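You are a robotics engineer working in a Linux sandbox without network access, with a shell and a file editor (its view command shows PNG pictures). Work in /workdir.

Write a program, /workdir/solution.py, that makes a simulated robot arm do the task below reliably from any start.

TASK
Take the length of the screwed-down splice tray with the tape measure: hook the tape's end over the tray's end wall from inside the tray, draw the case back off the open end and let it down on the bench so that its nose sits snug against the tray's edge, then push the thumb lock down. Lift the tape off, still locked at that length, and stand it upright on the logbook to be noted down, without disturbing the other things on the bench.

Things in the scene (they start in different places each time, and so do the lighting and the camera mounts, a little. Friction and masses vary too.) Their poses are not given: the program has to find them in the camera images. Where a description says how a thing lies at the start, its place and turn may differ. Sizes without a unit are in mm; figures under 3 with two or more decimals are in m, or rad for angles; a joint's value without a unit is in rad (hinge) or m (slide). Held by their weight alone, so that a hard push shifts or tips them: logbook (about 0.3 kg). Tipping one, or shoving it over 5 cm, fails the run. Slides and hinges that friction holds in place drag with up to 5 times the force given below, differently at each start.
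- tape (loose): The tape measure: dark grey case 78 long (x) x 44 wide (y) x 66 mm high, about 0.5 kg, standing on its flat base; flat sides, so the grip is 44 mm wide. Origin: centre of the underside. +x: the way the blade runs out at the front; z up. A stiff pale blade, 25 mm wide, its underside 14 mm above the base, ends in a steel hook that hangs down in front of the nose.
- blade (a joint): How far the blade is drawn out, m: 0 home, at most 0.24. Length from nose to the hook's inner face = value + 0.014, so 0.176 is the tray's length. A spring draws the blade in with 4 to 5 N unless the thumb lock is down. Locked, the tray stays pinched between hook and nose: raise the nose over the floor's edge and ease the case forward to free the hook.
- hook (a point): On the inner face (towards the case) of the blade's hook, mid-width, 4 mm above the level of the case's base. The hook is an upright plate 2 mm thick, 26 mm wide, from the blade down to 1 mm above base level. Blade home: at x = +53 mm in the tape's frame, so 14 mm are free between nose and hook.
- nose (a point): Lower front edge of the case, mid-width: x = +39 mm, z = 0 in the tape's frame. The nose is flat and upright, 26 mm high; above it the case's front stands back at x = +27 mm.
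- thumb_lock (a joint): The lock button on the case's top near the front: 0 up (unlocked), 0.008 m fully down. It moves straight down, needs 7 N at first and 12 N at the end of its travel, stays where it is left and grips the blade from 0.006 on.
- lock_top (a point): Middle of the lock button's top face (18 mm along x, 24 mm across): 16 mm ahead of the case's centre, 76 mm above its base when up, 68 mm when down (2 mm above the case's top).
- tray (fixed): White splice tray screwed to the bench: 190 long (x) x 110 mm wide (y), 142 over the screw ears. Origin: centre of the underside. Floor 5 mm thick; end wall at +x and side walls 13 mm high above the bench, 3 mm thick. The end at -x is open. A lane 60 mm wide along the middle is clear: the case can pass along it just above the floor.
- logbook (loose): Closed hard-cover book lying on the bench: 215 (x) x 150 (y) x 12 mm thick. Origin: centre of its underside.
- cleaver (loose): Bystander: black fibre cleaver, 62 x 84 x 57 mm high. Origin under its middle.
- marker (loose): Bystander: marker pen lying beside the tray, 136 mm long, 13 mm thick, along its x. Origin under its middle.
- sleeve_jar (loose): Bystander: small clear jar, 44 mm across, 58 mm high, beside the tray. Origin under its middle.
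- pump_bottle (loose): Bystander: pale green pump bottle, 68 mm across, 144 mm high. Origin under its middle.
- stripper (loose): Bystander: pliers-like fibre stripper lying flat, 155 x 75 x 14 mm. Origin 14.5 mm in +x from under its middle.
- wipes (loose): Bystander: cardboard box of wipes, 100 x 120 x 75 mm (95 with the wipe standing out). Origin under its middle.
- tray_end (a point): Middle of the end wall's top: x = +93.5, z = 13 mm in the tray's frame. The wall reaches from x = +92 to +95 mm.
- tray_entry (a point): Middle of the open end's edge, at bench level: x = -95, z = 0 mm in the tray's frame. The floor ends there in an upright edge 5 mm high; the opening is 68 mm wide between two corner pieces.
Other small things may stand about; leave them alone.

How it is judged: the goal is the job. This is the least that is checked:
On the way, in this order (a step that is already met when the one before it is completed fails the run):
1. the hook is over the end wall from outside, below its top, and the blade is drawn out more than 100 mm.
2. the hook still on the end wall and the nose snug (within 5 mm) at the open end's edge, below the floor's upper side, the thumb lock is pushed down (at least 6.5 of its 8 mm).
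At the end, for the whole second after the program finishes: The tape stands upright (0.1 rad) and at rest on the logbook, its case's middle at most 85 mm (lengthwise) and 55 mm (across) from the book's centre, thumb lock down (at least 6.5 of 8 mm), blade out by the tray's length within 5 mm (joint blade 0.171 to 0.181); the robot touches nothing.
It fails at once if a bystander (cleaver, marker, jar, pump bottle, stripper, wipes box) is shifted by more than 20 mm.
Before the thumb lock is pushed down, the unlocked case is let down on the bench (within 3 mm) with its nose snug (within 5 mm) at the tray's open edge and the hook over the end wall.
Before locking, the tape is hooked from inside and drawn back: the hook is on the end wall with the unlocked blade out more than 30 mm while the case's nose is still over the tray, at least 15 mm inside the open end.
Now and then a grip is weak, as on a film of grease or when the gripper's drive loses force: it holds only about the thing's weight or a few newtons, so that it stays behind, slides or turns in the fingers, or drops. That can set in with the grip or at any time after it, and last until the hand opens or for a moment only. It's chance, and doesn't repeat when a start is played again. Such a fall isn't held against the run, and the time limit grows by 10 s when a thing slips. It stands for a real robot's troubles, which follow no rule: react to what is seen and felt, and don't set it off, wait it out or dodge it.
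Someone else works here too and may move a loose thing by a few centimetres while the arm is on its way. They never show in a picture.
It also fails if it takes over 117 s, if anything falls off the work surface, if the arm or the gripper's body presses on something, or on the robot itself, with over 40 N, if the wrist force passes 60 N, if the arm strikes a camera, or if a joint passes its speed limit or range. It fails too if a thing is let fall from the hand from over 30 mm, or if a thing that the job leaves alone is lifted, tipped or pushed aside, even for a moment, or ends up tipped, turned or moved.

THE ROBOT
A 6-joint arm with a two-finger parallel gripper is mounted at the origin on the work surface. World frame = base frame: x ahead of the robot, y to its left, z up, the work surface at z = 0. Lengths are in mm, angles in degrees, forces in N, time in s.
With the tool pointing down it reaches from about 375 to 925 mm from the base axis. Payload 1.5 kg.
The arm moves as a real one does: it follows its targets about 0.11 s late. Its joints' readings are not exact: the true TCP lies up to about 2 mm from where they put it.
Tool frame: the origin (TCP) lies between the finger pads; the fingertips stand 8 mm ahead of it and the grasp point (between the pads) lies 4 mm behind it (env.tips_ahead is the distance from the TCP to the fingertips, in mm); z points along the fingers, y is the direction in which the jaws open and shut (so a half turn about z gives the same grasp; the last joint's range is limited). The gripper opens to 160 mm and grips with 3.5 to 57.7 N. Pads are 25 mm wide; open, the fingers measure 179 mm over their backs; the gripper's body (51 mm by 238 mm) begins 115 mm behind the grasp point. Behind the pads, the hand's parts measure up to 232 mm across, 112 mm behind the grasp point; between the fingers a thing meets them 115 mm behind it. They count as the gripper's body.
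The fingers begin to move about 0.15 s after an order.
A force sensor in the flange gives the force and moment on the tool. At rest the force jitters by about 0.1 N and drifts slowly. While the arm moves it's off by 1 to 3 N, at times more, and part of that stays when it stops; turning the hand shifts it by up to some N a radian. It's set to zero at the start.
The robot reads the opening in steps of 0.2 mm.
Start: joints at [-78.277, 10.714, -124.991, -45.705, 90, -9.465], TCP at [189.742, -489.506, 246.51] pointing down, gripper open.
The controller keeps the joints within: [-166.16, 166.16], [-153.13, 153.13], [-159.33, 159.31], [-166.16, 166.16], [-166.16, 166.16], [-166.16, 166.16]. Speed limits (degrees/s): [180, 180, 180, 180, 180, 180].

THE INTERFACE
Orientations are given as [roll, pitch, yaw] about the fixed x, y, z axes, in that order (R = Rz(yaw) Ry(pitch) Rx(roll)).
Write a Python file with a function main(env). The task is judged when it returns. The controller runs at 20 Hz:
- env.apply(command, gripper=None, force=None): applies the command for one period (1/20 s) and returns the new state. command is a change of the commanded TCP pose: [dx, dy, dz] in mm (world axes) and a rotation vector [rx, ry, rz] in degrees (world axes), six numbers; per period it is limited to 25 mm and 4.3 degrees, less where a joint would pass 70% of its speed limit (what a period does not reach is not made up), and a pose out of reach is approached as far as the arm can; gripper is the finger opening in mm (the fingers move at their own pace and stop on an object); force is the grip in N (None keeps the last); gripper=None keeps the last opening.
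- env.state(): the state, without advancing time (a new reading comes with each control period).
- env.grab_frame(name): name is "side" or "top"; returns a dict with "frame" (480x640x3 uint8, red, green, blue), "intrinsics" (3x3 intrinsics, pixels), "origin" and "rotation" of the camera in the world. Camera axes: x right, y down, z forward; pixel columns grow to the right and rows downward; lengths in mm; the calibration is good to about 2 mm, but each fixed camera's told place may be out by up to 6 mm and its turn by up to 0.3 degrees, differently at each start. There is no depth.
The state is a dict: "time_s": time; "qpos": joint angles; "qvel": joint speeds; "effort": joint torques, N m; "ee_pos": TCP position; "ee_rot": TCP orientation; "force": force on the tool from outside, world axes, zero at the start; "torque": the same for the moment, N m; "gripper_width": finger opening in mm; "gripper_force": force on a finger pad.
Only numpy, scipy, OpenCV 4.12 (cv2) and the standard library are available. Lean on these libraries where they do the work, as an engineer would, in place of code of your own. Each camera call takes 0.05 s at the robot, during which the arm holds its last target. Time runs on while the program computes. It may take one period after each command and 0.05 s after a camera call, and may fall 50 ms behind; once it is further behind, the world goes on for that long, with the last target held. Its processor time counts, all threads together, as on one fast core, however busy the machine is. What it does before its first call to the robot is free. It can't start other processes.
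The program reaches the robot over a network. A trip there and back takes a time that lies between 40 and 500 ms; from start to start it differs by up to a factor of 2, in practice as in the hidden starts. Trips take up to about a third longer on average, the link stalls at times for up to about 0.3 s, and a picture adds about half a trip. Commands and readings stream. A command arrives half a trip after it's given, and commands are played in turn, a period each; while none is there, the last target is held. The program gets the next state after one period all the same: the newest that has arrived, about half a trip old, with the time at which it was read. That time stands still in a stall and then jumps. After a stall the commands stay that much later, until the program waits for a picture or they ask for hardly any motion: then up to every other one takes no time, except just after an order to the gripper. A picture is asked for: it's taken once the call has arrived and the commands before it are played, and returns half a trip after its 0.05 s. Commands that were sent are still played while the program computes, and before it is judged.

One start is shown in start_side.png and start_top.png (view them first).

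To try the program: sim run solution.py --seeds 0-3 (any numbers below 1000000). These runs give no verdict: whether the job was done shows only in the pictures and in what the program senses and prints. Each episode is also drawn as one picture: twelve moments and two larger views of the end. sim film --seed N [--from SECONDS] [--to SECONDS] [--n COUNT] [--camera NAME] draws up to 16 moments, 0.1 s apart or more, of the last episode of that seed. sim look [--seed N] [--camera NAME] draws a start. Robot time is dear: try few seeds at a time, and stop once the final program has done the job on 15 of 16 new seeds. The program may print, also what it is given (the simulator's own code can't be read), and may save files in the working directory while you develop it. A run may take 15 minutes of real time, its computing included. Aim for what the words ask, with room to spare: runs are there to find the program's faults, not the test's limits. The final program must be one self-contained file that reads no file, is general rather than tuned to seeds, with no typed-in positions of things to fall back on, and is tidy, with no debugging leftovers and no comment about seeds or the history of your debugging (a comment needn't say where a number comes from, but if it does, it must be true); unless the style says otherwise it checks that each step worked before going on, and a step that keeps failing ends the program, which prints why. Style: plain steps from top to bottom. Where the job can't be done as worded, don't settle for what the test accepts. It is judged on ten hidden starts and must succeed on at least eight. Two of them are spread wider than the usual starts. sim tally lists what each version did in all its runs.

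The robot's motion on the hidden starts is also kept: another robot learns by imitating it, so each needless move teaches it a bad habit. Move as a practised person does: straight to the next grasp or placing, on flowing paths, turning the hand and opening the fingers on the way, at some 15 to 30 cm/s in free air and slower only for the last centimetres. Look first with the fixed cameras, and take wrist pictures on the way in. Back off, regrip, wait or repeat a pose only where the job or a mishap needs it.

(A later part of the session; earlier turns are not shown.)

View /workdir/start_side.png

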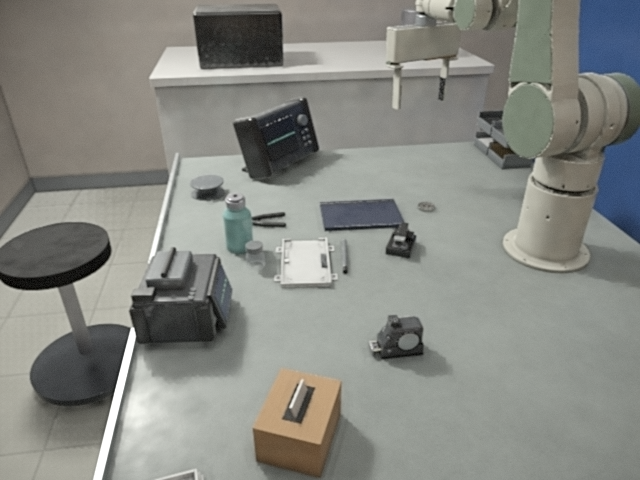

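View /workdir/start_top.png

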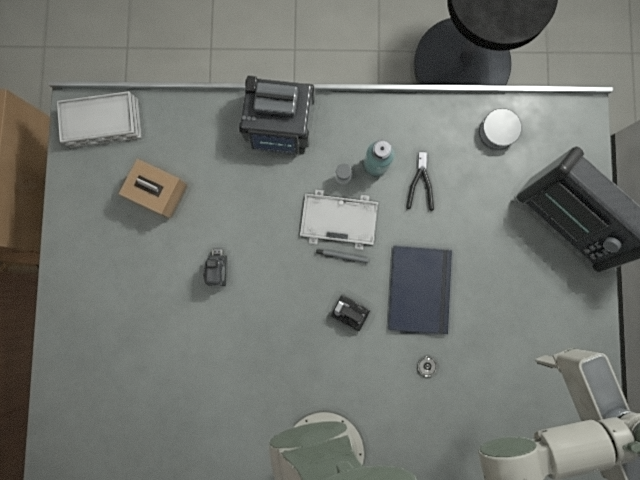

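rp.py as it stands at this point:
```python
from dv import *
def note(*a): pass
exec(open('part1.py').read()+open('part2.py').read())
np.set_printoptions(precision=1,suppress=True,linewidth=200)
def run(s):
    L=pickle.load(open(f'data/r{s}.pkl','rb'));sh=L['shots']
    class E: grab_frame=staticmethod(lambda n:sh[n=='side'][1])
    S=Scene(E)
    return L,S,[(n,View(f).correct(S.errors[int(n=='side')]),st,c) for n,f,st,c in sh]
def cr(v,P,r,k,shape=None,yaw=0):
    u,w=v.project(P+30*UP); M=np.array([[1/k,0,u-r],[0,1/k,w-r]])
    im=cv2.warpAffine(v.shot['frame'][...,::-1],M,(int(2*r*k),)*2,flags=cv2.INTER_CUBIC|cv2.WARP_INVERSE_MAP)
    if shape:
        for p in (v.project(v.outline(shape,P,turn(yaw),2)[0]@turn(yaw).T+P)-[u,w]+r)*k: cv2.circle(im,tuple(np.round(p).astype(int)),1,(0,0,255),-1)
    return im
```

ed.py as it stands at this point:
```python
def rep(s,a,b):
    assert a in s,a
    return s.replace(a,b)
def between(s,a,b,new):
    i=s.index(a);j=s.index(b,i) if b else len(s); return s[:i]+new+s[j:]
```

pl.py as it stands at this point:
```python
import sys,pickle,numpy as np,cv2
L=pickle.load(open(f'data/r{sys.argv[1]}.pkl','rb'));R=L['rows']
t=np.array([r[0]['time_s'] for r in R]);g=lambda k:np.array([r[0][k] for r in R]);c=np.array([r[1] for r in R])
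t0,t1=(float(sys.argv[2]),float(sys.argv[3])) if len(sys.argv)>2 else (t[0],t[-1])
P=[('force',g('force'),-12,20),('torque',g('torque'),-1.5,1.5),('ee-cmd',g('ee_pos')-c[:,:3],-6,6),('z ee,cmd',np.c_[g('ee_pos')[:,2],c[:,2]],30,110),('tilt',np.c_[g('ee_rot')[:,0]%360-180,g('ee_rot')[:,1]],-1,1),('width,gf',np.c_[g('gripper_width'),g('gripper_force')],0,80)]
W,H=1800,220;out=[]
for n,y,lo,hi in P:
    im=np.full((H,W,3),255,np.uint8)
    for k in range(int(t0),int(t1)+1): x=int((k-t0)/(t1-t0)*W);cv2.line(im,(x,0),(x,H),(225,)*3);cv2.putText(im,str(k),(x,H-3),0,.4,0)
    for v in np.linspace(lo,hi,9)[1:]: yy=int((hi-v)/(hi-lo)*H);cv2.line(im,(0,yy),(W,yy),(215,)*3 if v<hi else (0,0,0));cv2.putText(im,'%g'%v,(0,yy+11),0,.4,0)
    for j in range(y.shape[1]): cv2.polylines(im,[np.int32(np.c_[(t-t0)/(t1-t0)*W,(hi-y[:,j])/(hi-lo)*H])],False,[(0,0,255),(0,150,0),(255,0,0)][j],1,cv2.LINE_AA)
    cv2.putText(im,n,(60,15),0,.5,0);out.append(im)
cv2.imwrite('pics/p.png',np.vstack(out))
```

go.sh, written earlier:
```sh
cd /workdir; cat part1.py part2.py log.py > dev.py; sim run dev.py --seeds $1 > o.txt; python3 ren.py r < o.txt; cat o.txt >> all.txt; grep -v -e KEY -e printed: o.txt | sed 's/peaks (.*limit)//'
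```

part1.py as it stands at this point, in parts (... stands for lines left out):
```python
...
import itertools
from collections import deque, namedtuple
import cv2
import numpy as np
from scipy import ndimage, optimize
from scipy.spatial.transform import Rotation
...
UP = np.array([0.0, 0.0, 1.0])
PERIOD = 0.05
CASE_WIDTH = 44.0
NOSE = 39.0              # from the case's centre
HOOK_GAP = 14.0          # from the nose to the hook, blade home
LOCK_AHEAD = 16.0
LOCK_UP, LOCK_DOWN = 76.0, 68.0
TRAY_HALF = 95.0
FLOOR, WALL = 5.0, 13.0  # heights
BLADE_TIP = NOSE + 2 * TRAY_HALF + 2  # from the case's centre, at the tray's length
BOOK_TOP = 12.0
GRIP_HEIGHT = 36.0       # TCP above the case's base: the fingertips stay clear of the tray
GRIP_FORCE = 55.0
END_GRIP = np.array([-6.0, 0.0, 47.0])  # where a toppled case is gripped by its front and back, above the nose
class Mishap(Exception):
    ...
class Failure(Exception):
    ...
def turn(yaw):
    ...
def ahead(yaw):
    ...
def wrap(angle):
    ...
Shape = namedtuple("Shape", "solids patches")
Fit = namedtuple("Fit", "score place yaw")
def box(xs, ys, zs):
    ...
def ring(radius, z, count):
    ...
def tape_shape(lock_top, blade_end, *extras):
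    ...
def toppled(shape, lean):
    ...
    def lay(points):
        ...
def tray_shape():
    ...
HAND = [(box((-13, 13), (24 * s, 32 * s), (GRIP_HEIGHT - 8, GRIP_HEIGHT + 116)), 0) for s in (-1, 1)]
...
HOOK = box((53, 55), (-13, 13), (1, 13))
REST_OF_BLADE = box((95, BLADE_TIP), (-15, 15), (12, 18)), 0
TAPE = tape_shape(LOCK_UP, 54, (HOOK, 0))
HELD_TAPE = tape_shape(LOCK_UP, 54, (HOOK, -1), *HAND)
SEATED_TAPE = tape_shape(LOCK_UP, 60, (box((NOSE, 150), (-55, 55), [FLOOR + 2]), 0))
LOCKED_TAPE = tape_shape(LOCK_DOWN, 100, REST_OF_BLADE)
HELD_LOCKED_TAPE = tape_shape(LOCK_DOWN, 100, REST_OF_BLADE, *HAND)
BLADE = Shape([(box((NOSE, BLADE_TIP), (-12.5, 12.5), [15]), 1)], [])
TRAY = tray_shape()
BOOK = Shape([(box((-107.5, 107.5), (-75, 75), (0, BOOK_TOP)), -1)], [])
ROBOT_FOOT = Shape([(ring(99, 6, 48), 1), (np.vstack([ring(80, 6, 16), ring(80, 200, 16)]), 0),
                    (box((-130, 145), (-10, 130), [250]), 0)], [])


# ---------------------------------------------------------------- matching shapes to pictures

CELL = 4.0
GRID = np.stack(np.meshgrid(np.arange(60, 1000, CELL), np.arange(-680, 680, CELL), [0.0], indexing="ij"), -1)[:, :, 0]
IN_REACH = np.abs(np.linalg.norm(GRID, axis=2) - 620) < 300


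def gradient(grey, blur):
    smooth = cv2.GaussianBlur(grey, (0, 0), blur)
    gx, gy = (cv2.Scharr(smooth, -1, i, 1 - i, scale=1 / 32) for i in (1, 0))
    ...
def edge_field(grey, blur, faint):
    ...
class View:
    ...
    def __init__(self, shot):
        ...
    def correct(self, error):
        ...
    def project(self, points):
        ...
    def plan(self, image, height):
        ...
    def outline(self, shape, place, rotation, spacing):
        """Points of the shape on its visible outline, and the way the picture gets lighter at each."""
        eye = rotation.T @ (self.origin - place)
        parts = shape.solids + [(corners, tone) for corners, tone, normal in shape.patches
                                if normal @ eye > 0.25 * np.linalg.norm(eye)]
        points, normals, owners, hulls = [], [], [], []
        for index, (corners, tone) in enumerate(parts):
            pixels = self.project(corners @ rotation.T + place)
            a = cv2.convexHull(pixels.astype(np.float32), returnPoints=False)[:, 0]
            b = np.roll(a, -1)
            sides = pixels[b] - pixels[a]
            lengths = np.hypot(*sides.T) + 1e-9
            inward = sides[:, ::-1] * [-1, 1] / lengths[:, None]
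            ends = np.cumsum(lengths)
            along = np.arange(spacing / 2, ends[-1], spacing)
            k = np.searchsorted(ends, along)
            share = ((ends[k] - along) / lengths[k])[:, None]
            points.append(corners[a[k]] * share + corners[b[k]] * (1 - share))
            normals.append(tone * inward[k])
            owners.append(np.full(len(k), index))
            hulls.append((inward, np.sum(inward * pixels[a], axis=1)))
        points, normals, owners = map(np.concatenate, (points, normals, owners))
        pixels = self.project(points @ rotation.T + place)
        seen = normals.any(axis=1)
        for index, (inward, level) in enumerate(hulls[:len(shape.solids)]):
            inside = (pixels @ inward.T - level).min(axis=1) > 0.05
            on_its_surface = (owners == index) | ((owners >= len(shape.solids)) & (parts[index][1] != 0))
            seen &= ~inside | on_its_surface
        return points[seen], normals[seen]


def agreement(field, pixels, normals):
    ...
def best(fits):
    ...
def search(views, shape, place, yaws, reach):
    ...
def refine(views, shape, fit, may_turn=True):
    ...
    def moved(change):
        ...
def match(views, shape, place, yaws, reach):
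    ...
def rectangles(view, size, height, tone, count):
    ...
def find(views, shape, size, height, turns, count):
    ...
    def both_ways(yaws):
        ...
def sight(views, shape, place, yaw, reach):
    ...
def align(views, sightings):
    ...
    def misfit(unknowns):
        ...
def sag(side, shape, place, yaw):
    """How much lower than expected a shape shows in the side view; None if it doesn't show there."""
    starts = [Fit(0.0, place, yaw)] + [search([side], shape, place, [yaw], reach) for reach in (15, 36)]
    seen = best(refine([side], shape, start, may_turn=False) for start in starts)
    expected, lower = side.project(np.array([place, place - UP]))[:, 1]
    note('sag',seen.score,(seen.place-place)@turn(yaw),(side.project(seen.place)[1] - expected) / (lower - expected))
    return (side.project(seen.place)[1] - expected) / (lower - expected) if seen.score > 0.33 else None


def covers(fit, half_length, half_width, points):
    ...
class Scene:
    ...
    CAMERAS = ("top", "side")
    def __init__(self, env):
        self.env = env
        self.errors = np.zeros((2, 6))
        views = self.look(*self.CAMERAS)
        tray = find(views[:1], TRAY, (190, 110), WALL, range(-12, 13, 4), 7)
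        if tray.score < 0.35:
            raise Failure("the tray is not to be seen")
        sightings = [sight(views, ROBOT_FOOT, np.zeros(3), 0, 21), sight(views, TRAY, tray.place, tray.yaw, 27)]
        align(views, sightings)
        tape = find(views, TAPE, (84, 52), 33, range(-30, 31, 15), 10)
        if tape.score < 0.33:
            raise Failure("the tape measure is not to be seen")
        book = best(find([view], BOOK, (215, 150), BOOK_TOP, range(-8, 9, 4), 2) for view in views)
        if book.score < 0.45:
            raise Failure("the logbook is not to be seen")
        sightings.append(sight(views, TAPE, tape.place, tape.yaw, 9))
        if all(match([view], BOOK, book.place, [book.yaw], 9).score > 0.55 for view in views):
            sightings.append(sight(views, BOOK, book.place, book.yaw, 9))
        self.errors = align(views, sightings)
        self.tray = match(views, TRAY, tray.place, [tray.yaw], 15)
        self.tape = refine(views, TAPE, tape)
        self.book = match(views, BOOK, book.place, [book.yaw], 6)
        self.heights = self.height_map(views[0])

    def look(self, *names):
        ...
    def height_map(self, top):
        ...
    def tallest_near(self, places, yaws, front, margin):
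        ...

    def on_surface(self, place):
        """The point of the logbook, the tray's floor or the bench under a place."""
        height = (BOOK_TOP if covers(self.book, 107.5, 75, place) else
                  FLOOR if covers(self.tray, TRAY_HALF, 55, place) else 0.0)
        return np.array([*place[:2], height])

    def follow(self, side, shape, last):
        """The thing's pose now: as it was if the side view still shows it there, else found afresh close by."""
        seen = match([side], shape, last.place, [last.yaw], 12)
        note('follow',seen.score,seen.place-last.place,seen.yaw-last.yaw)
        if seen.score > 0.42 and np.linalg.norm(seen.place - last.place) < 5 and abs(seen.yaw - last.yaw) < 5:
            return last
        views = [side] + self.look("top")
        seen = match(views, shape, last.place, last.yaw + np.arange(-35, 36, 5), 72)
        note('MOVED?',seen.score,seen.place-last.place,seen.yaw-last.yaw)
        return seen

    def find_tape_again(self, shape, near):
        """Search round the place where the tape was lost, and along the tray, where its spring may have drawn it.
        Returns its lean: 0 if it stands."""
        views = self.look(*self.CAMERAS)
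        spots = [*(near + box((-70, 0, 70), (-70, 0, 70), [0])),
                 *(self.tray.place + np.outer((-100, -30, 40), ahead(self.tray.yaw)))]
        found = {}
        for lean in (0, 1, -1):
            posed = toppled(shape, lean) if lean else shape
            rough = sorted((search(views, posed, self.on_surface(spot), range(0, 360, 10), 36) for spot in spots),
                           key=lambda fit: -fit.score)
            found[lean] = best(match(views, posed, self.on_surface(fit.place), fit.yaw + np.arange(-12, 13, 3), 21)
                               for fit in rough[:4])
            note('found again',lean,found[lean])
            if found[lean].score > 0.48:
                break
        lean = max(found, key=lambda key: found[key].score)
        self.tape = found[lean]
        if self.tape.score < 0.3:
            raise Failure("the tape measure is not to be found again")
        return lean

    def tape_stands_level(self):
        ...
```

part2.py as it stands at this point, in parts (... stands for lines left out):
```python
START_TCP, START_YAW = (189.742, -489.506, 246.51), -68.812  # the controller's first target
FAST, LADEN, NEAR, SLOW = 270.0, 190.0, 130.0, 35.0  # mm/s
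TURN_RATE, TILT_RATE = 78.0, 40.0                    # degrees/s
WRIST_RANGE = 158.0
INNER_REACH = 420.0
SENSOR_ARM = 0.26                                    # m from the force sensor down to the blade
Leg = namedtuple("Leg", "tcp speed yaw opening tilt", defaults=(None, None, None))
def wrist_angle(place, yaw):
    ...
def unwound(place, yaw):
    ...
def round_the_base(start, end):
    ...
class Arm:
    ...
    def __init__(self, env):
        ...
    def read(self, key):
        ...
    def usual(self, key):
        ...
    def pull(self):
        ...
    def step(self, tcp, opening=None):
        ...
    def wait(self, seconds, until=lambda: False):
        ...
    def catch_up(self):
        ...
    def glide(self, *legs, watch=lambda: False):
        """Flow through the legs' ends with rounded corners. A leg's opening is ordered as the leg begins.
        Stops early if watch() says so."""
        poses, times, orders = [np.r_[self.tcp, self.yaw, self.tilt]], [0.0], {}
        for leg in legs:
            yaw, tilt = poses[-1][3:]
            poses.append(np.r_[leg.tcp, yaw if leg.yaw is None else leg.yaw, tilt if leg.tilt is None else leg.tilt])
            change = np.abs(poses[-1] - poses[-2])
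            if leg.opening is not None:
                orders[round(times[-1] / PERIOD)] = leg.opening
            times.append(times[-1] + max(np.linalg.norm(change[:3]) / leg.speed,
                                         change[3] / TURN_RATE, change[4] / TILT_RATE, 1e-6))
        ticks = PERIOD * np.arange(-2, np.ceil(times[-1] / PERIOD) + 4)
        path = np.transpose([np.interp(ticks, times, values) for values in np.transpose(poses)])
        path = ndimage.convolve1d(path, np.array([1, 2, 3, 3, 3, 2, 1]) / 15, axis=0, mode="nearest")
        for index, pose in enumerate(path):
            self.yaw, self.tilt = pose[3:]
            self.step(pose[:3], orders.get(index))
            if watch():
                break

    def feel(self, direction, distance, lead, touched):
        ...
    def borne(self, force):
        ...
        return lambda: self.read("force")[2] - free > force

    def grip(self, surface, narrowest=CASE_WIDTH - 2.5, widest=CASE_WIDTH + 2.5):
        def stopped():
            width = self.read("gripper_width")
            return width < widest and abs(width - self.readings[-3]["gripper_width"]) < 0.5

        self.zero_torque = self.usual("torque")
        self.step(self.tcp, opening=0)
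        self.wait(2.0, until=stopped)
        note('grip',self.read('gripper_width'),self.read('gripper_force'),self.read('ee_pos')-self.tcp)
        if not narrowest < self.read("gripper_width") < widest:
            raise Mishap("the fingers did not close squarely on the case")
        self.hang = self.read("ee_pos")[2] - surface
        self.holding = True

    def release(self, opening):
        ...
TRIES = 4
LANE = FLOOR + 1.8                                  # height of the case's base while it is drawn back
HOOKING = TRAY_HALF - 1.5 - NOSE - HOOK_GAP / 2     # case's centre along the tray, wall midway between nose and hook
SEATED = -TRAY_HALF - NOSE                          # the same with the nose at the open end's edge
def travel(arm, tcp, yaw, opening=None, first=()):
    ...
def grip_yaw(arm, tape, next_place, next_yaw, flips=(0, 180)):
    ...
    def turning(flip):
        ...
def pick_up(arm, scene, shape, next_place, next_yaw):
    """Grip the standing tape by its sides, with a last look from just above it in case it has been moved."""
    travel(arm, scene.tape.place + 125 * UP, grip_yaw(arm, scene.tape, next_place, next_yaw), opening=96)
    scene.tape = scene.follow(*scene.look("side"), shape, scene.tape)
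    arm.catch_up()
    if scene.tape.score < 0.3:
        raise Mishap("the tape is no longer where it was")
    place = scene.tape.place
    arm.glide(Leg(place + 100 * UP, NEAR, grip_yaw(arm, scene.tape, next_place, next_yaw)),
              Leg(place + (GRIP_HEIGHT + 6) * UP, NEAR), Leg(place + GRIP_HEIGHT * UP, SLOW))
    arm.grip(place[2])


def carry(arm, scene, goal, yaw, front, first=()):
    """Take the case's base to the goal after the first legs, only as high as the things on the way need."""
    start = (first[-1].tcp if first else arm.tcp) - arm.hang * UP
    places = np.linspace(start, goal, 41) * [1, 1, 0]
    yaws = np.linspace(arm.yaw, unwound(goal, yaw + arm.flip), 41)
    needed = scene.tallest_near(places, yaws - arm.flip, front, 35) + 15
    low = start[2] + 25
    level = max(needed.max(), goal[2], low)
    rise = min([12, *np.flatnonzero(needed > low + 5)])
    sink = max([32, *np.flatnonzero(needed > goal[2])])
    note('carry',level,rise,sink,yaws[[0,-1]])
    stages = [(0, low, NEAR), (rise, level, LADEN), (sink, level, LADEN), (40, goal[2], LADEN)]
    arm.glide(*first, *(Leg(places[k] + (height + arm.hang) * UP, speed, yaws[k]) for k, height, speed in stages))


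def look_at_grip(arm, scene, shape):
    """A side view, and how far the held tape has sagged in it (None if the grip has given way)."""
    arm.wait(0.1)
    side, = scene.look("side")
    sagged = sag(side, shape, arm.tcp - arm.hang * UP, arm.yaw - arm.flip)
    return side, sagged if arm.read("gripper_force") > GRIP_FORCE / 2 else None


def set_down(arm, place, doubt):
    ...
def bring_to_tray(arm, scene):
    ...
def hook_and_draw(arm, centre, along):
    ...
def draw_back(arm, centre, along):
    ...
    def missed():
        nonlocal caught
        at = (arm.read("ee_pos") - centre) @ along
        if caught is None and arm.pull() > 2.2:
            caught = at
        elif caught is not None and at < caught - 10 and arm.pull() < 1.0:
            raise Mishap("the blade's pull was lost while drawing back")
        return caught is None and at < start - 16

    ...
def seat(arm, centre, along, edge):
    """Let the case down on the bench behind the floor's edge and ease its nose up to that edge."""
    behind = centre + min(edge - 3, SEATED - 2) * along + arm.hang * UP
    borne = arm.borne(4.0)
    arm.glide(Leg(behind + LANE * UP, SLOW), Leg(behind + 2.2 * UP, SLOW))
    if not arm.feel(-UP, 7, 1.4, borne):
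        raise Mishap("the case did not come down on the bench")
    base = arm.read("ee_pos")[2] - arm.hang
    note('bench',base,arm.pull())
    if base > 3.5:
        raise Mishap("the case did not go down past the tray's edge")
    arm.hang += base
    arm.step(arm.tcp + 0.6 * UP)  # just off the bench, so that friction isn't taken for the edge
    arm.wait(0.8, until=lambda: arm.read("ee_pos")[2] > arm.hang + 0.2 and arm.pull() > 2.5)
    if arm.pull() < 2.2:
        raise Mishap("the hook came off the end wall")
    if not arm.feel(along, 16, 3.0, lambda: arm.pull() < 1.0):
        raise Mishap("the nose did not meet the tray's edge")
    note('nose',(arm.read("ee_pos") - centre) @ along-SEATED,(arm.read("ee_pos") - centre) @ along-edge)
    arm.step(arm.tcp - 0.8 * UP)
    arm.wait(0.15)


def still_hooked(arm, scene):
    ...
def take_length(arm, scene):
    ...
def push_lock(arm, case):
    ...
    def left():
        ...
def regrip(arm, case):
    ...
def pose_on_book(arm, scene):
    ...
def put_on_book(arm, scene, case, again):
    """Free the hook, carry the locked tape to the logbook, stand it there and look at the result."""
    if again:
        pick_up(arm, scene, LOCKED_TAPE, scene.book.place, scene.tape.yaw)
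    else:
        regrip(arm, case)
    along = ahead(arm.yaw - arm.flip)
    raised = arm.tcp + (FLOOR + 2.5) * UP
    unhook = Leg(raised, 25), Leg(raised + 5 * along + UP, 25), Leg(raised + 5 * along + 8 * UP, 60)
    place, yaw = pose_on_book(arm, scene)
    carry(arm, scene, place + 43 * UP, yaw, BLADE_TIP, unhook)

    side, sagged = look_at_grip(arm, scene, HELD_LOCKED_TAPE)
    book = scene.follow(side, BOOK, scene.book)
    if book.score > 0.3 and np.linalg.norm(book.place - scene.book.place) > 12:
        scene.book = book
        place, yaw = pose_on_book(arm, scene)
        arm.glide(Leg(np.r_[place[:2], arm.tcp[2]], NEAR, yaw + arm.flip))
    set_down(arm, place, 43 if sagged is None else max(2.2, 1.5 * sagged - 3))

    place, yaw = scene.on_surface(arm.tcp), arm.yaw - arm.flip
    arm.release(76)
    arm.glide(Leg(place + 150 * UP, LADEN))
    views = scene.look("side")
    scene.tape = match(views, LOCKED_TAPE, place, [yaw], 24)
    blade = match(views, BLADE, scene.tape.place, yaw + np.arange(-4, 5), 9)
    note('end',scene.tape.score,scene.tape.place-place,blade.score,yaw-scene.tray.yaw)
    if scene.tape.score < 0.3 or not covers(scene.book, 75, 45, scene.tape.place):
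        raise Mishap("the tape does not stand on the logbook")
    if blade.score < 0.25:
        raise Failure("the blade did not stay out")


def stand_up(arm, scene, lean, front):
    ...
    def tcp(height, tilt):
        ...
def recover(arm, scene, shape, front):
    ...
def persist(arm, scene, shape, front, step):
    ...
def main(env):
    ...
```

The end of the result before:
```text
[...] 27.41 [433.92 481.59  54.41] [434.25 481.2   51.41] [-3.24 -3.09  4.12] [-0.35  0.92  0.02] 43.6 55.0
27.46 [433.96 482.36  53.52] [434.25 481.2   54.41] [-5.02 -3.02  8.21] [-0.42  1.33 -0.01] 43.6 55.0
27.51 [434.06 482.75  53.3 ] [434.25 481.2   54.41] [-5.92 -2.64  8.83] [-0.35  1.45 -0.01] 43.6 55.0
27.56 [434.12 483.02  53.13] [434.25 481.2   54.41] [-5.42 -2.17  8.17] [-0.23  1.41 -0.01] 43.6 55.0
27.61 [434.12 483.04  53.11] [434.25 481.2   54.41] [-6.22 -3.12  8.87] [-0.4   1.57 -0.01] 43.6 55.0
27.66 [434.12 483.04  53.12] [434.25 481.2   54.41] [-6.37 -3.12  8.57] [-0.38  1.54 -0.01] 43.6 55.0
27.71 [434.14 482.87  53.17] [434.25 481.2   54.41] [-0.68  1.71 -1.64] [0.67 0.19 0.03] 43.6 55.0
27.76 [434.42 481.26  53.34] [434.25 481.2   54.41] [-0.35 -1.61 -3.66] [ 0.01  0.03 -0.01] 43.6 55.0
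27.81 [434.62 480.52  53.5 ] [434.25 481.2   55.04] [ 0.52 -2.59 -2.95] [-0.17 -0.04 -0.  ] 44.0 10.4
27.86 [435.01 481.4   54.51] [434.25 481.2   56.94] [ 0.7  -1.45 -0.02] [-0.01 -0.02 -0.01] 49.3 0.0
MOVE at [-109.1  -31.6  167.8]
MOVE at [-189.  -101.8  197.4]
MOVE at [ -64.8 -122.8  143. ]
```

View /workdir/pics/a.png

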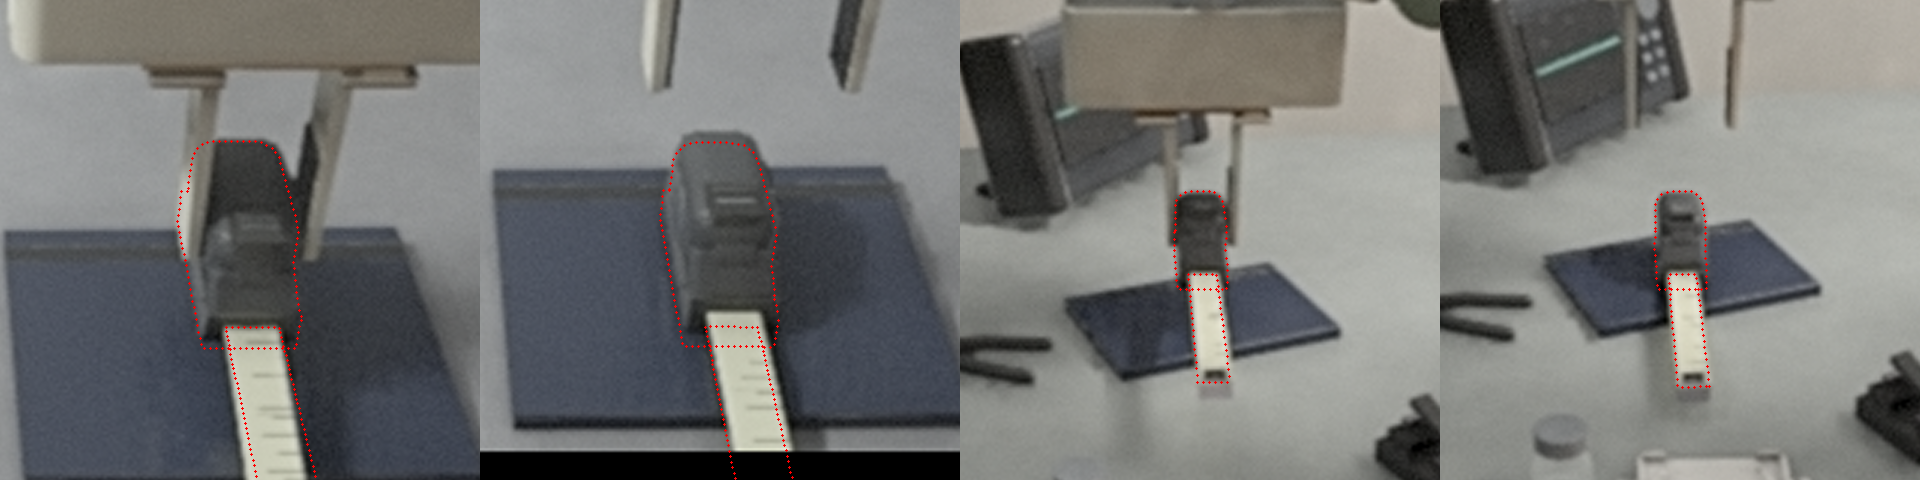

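```bash
cd /workdir; sim film --seed 7 --from 22.4 --to 27.4 --n 16 --camera side; python3 - <<'E'
from rp import *
for sd in (7,5,8):
  L=pickle.load(open(f'data/r{sd}.pkl','rb'));t0=[t for t,a in L['notes'] if a[0]=='carry'][-1]
  T=np.array([r[0]['time_s'] for r in L['rows']]);M=np.array([r[0]['torque'] for r in L['rows']])
  print(sd,[int(1000*np.median(M[(T>t0+k)&(T<t0+k+.5),0])) for k in np.arange(-1,5,.5)],min(r[0]['gripper_force'] for r in L['rows'] if t0<r[0]['time_s']<t0+5))
E
```

```text
picture: /workdir/pics/part_1_7.png
7 [14, 24, -18, -60, -74, -80, -41, -48, -42, -38, 12, 60] 54.924863720079884
5 [44, 6, -27, -155, 1, -16, -37, -40, -42, -49, -53, -65] 54.98861789703369
8 [38, 30, 133, -390, 14, -29, -48, -54, -42, -25, -26, -29] 54.91670608520508
```

View /workdir/pics/part_1_7.png

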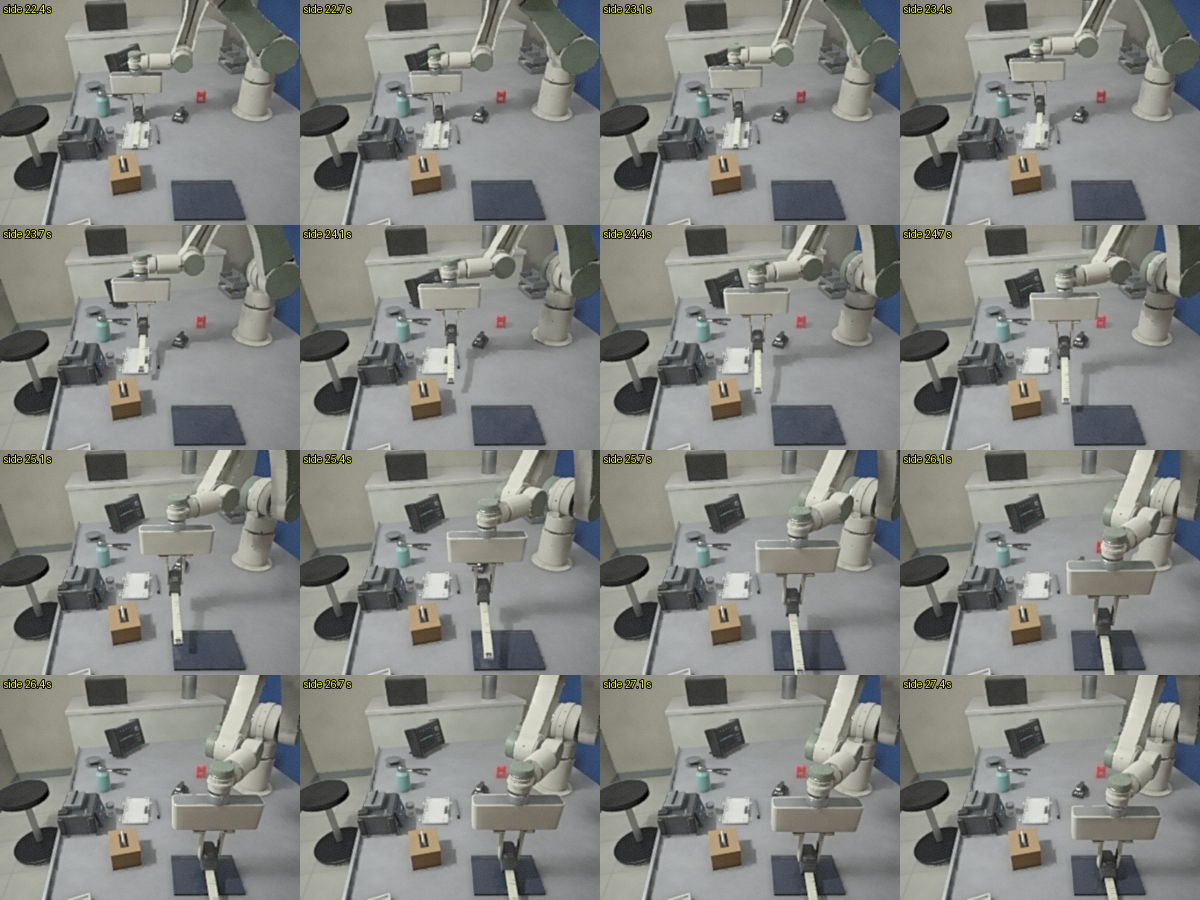

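```bash
cd /workdir; python3 - <<'E'
from ed import *
s=open('part1.py').read()
s=rep(s,"        seen = normals.any(axis=1)\n","        seen = normals.any(axis=1)\n")
s=between(s,"    def follow(","    def find_tape_again",'''    def follow(self, side, shape, last):
        """A thing's pose now: as it was if the side view still shows it there, else found afresh close by,
        else None."""
        seen = best(match([side], shape, last.place, [last.yaw], reach) for reach in (6, 45))
        note('follow',seen.score,seen.place-last.place,seen.yaw-last.yaw)
        if seen.score > SEEN and np.linalg.norm(seen.place - last.place) < 5 and abs(seen.yaw - last.yaw) < 5:
            return last
        views = [side] + self.look("top")
        seen = match(views, shape, last.place, last.yaw + np.arange(-35, 36, 5), 72)
        note('MOVED?',seen.score,seen.place-last.place,seen.yaw-last.yaw)
        return seen if any(refine([view], shape, seen).score > SEEN for view in views) else None

''')
s=rep(s,"CELL = 4.0\n","SEEN = 0.32  # the least score at which a shape counts as seen\nCELL = 4.0\n")
for a in ("seen.score > 0.33","tape.score < 0.33","tray.score < 0.35"): s=rep(s,a,a[:-4]+"SEEN")
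s=rep(s,"self.tape.score < 0.3:","self.tape.score < SEEN:")
s=rep(s,"BLADE = Shape([(box((NOSE, BLADE_TIP), (-12.5, 12.5), [15]), 1)], [])","BLADE = Shape([(box((NOSE, 100), (-12.5, 12.5), [15]), 1), REST_OF_BLADE], [])")
open('part1.py','w').write(s)
s=open('part2.py').read()
s=rep(s,'''    scene.tape = scene.follow(*scene.look("side"), shape, scene.tape)
    arm.catch_up()
    if scene.tape.score < 0.3:
        raise Mishap("the tape is no longer where it was")
    place = scene.tape.place
''','''    seen = scene.follow(*scene.look("side"), shape, scene.tape)
    arm.catch_up()
    if seen is None:
        raise Mishap("the tape is no longer where it was")
    scene.tape, place = seen, seen.place
''')
s=rep(s,"if book.score > 0.3 and","if book is not None and")
s=rep(s,"scene.tape.score < 0.3 or","scene.tape.score < SEEN or")
s=rep(s,"blade.score < 0.25","blade.score < SEEN")
s=rep(s,"sag(side, shape, arm.tcp - arm.hang * UP,",'sag(side, shape, arm.read("ee_pos") - arm.hang * UP,')
s=rep(s,'sagged if arm.read("gripper_force") > GRIP_FORCE / 2 else None','None if arm.grip_weak() else sagged')
s=rep(s,"    def step(",'''    def grip_weak(self):
        return self.read("gripper_force") < 0.75 * GRIP_FORCE

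    def step(''')
s=rep(s,"""    arm.glide(*first, *(Leg(places[k] + (height + arm.hang) * UP, speed, yaws[k]) for k, height, speed in stages))
""","""    lift_off(arm, [*first, *(Leg(places[k] + (height + arm.hang) * UP, speed, yaws[k]) for k, height, speed in stages)])
""")
s=rep(s,"def carry(",'''def lift_off(arm, legs):
    """Set off with the tape just gripped. If the grip fades in the first centimetres, put it back and grip anew."""
    tcp, yaw, width = arm.tcp, arm.yaw, arm.read("gripper_width")
    surface = arm.read("ee_pos")[2] - arm.hang
    for _ in range(TRIES):
        if not arm.glide(*legs, watch=lambda: arm.grip_weak() and np.linalg.norm(arm.tcp - tcp) < 25):
            return
        note('WEAK',arm.tcp-tcp,arm.read('gripper_force'))
        arm.glide(Leg(tcp + 2 * UP, SLOW, yaw), watch=arm.borne(15.0))
        arm.release(width + 16)
        arm.glide(Leg(tcp, SLOW, yaw))
        arm.wait(1.0, until=lambda: arm.read("gripper_width") > width + 10)
        arm.grip(surface, width - 2.5, width + 2.5)
    raise Mishap("the grip stays weak")


def carry(''')
s=rep(s,"Stops early if watch() says so.","Stops early, and returns True, if watch() says so.")
s=rep(s,"            if watch():\n                break\n","            if watch():\n                return True\n        return False\n")
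s=rep(s,'        self.zero_torque = self.usual("torque")\n        self.step(self.tcp, opening=0)','        self.step(self.tcp, opening=0)')
s=rep(s,"    arm.grip(place[2])\n",'    arm.zero_torque = arm.usual("torque")\n    arm.grip(place[2])\n')
s=rep(s,"        nonlocal caught\n",'        nonlocal caught\n        if arm.grip_weak():\n            raise Mishap("the grip weakened while drawing back")\n')
s=rep(s,"    note('nose'",'    if arm.grip_weak():\n        raise Mishap("the grip weakened while seating the case")\n'+"    note(\'nose\'")
s=rep(s,"max(2.2, 1.5 * sagged - 3)","max(2.5, 1.5 * sagged - 2)")
open('part2.py','w').write(s)
E
cat > topple.py <<'E'

def _topple(arm,scene,side):
    p=np.array([500.,np.copysign(300,scene.first_y),0]);p*=560/np.linalg.norm(p);yaw=np.degrees(np.arctan2(p[1],p[0]))+_DIR
    if _LOCKED: p=scene.first*1.;yaw=np.degrees(np.arctan2(p[1],p[0]))+180
    carry(arm,scene,p+25*UP,yaw,BLADE_TIP if _LOCKED else 55);set_down(arm,p,3);arm.release(96)
    q=p-6*ahead(yaw);hy=min((unwound(q,yaw+d) for d in (90,-90)),key=lambda y:abs(y-arm.yaw))
    T=lambda h,t:q+h*UP-4*Rotation.from_euler("yz",[t,hy],degrees=True).apply(UP)
    t=45*side
    arm.glide(Leg(p+120*UP,NEAR),Leg(q+120*UP,NEAR,hy,tilt=t),Leg(T(47,t),NEAR));arm.wait(.4);arm.grip(0,55,82)
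    arm.glide(Leg(T(62,t),NEAR),Leg(T(62,-t),NEAR,tilt=-t),Leg(T(30,-t),NEAR,hy+20));arm.feel(-UP,15,2,arm.borne(6));arm.release(96)
    arm.glide(Leg(T(110,-t),NEAR),Leg(T(130,0),NEAR,tilt=0));arm.wait(.4)
    raise Mishap('TEST topple')
_DIR=0;_LOCKED=False;_done=[]
_btt=bring_to_tray;_pk0=pick_up;_lag=look_at_grip
def pick_up(arm,scene,*a):
    global _LOCKED,_DIR
    if not hasattr(scene,'first'):
        scene.first=scene.tape.place;scene.first_y=scene.first[1];_LOCKED=scene.first_y>0
    _pk0(arm,scene,*a)
def bring_to_tray(arm,scene):
    if not _done and not _LOCKED: _done.append(1);_topple(arm,scene,1)
    _btt(arm,scene)
def look_at_grip(arm,scene,shape):
    if not _done and shape is HELD_LOCKED_TAPE: _done.append(1);_topple(arm,scene,-1)
    return _lag(arm,scene,shape)
E
sed -i 's/part2.py log.py/part2.py $2 log.py/' go.sh; time bash go.sh 9-10 topple.py
```

```text
seed 9: ran (109.41 s, 6.26 s of it while the program computed)
  : {'wrist_N': 19.89, 'joint_speed': 0.69}; upsets: ['tape was moved 22 mm at 5.5 s']
      5.8 follow 0.63 [-18.9 -10.6   0. ] 0.32
      5.8 MOVED? 0.57 [-18.9 -11.3   0. ] 0.18
      9.1 grip 43.56 54.98 [0.5 0.4 0.5]
      9.1 carry 75.00 0 32 [-56.1 -78.7]
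     11.2 sag 0.58 [3.7 0.3 0. ] 2.48
     13.9 lowered False 8.65
     15.7 caught 38.44 nominal 42; pull 4.77
     17.7 bench 0.03 7.03
     19.5 nose -3.47 0.09
     20.8 sag 0.61 [ 0.8 -0.8  0. ] 0.66
     23.4 lock 0.58 -2.08 [-8.9  2.1 15.5]
     25.7 grip 43.56 55.00 [ 0.4 -0.3  0.5]
     25.7 carry 75.00 6 39 [-78.7 -78.7]
     25.8 WEAK [0.  0.  0.8] 40.02
     27.6 grip 43.56 54.97 [0.1 0.2 0.1]
     30.6 carry 80.41 12 38 [-78.7  38.9]
     37.2 set down 0.30
     41.4 grip 69.70 54.87 [0.6 0.3 0.5]
     52.6 MISHAP [450.7 363.9 126. ] 0.00
    Mishap: TEST topple.
     54.7 found again 0 Fit(score=0.2943795621395111, place=array([473.4, 345.6,   0. ]), yaw=np.float64(243.80343948408446))
     54.7 found again 1 Fit(score=0.3718924820423126, place=array([470.8, 366.8,   0. ]), yaw=np.float64(318.81397654806676))
     54.7 found again -1 Fit(score=0.6008627414703369, place=array([454.4, 363.1,   0. ]), yaw=np.float64(245.3897179474356))
     63.2 grip 69.30 54.99 [ 0.7 -1.1  1.2]
     63.2 carry 75.00 0 32 [155.4 132. ]
     70.0 set down 0.09
     72.7 grip 69.50 54.88 [-0.1  0.3  0.7]
     83.6 stood [0.2 0.1 1.4]
     87.8 found again 0 Fit(score=0.6612266898155212, place=array([407.9, 376.5,   0. ]), yaw=np.float64(221.70902467423247))
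     92.0 follow 0.64 [ 0.1 -0.1  0. ] 0.12
     94.6 grip 43.76 54.41 [0.3 0.4 1.2]
     94.6 carry 75.00 4 32 [41.7 41.7]
     94.8 WEAK [0.  0.  0.8] 17.26
     96.6 grip 43.56 54.98 [-0.1 -0.1  0.8]
    101.5 sag 0.47 [-4.7 -3.6  0. ] 2.72
    101.5 follow 0.75 [1.  2.8 0. ] 0.16
    106.1 set down 0.05
    107.3 end 0.50 [1.4 7.3 0. ] 0.60 -239.59
    Done: the tape stands on the logbook, locked at the tray's length.
seed 10: ran (82.28 s, 3.82 s of it while the program computed)
  : {'wrist_N': 22.31, 'joint_speed': 0.69}
      2.9 follow 0.63 [0.8 2.2 0. ] -1.91
      5.2 grip 43.56 55.00 [-0.4 -0.7  0.4]
      5.2 carry 25.00 12 32 [ -74.3 -211. ]
      9.4 set down 0.11
     13.5 grip 69.89 54.85 [-15.6 -17.9   0.4]
     23.8 MISHAP [ 475.1 -285.   126. ] 0.00
    Mishap: TEST topple.
     25.9 found again 0 Fit(score=0.28617700934410095, place=array([ 462.1, -310.2,    0. ]), yaw=np.float64(349.50898658661293))
     25.9 found again 1 Fit(score=0.5943235158920288, place=array([ 456.2, -300.6,    0. ]), yaw=np.float64(347.79988102716953))
     30.0 CATCH UP
     33.6 grip 69.50 54.96 [1.  0.3 0.7]
     33.6 carry 25.00 12 32 [-102.2 -123. ]
     37.4 set down 0.08
     39.9 grip 69.30 55.01 [ 0.2  0.4 -0.2]
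     46.0 stood [ 0.4 -0.   4.1]
     50.3 found again 0 Fit(score=0.6413893699645996, place=array([ 475.5, -299.6,    0. ]), yaw=np.float64(325.8740133345147))
     53.6 follow 0.67 [ 0.7 -1.2  0. ] 1.19
     55.9 grip 43.56 54.91 [-0.4 -1.1  0.4]
     55.9 carry 75.00 12 34 [-34.1  75.9]
     58.4 sag 0.57 [5.6 2.3 0. ] 3.72
     60.6 lowered False 8.68
     62.5 caught 38.80 nominal 42; pull 4.95
     64.0 bench 0.22 5.38
     65.7 nose -3.24 -0.04
     67.0 sag 0.49 [1.  0.7 0. ] 0.65
     69.9 lock 0.55 -3.38 [-4.1  2.4 16.8]
     72.2 grip 43.56 54.96 [ 0.1 -0.5  0.6]
     72.2 carry 75.00 0 32 [75.9 75.9]
     76.7 sag 0.62 [-1.7 -0.5  0. ] -1.67
     76.7 follow 0.63 [-0.4  0.2  0. ] -0.08
     79.2 set down -0.07
     80.5 end 0.56 [ 2.8 -1.9  0. ] 0.85 0.00
    Done: the tape stands on the logbook, locked at the tray's length.
seed 9 drawn, picture: /workdir/pics/film_80_9.png
seed 10 drawn, picture: /workdir/pics/film_80_10.png
2 run

real	2m38.160s
user	0m0.076s
sys	0m0.027s
```

View /workdir/pics/film_80_9.png

```bash
cd /workdir; python3 - <<'E'
from rp import *
for sd in (9,10):
  L=pickle.load(open(f'data/r{sd}.pkl','rb'))
  for r in L['rows'][::3]:
    if abs(r[0]['qvel']).max()>95: print(sd,'%.1f'%r[0]['time_s'],r[0]['qvel'],r[0]['qpos'])
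E
python3 pl.py 9 62 86
```

View /workdir/pics/p.png

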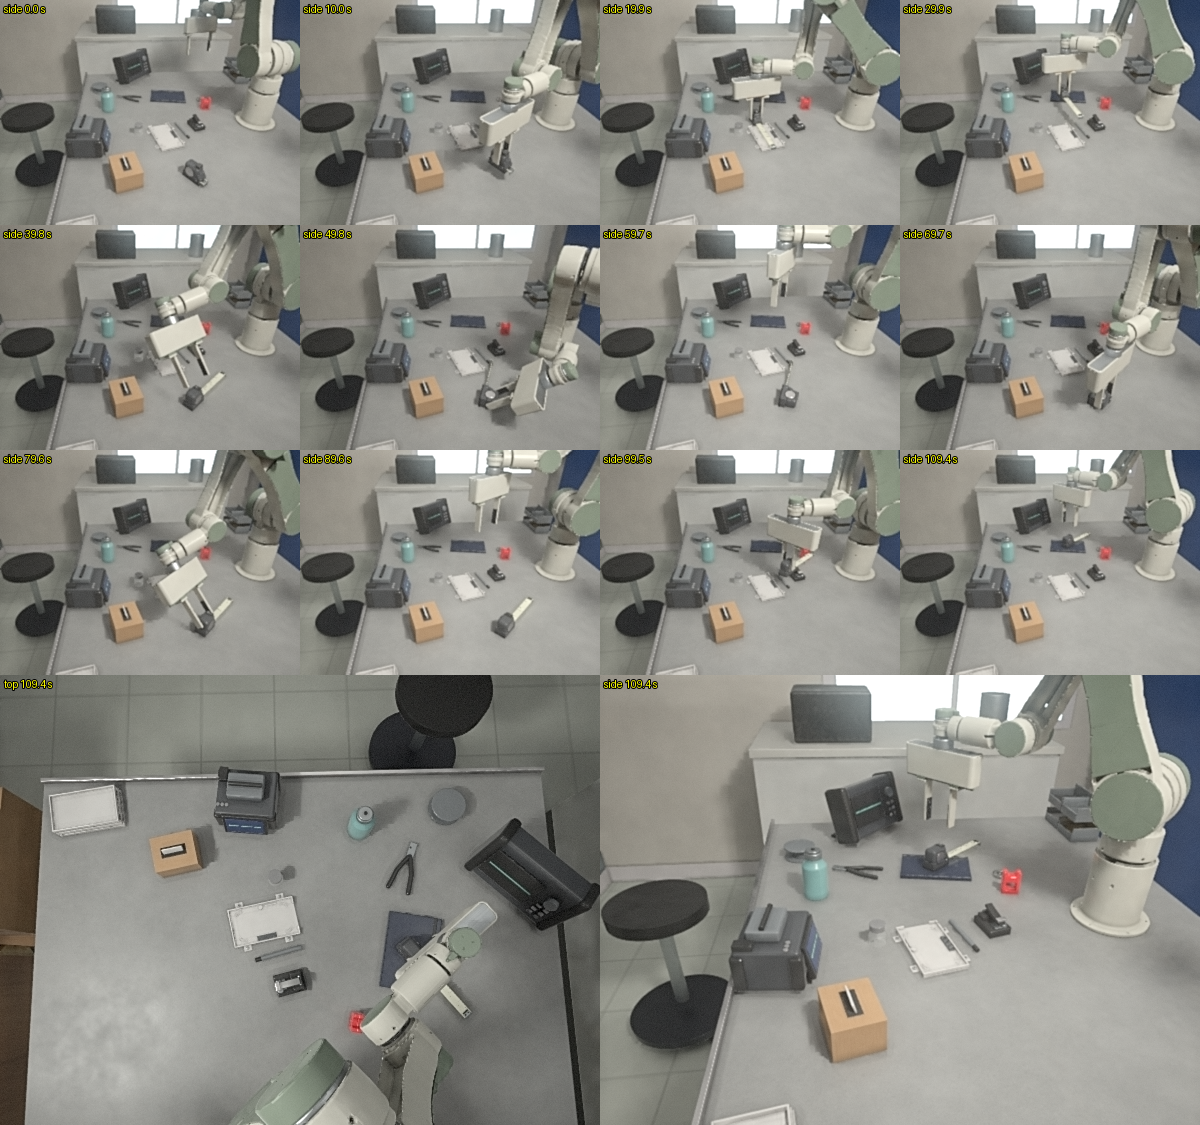

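```text
9 39.3 [-23.8   0.6   2.2  20.2  50.8 -99.4] [  20.6   39.8 -134.9  -94.9  110.7  -62.9]
9 39.5 [ -20.2  -10.9   18.6   74.5   45.8 -106.4] [  17.    39.1 -133.4  -87.2  118.5  -79.2]
9 39.6 [ -13.4  -14.8   38.   118.1   31.5 -109.4] [  14.5   37.  -129.2  -72.4  124.4  -95.5]
9 39.8 [ -5.1  -2.3  50.  114.8  13.1 -89.9] [  13.1   35.5 -122.3  -54.2  127.7 -110.9]
9 44.4 [   3.1   47.   -18.3 -113.7   -7.8  -71.9] [  49.1   55.5 -120.   -84.6   45.8  -85.5]
9 91.2 [ 32.7  24.2  -5.2 -28.9   0.1  95.6] [   2.8   -3.4 -137.6  -44.7   89.4 -110.7]
9 91.3 [ 32.4  28.5  -1.3 -28.1  -0.6  97.8] [   7.7    0.6 -138.1  -49.    89.3  -96.1]
9 91.5 [ 31.   30.8   2.1 -25.4   0.   96.5] [  12.5    5.  -138.   -53.1   89.2  -81.5]
10 11.3 [-24.    6.4  -5.6  -3.5  47.9 -98. ] [ -50.4   37.8 -137.9  -95.2  106.5  121.9]
10 11.5 [ -23.2   -4.3    5.6   43.5   47.  -103.5] [ -53.8   37.9 -137.9  -92.7  113.4  107.7]
10 11.6 [ -18.4  -15.7   24.1   92.9   38.8 -109.5] [ -57.    36.3 -135.7  -82.4  120.    91.7]
10 11.8 [ -10.1  -13.1   44.2  123.2   21.6 -105.1] [ -59.3   33.7 -130.2  -64.7  124.8   74.3]
10 11.9 [ -3.    2.8  50.  103.7   6.9 -80.8] [ -60.2   32.9 -123.2  -47.7  126.8   60.7]
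10 16.4 [   1.4   55.3  -15.3 -117.6   -1.9  -75.1] [ -22.7   57.1 -125.8  -93.8   45.7   88.8]
```

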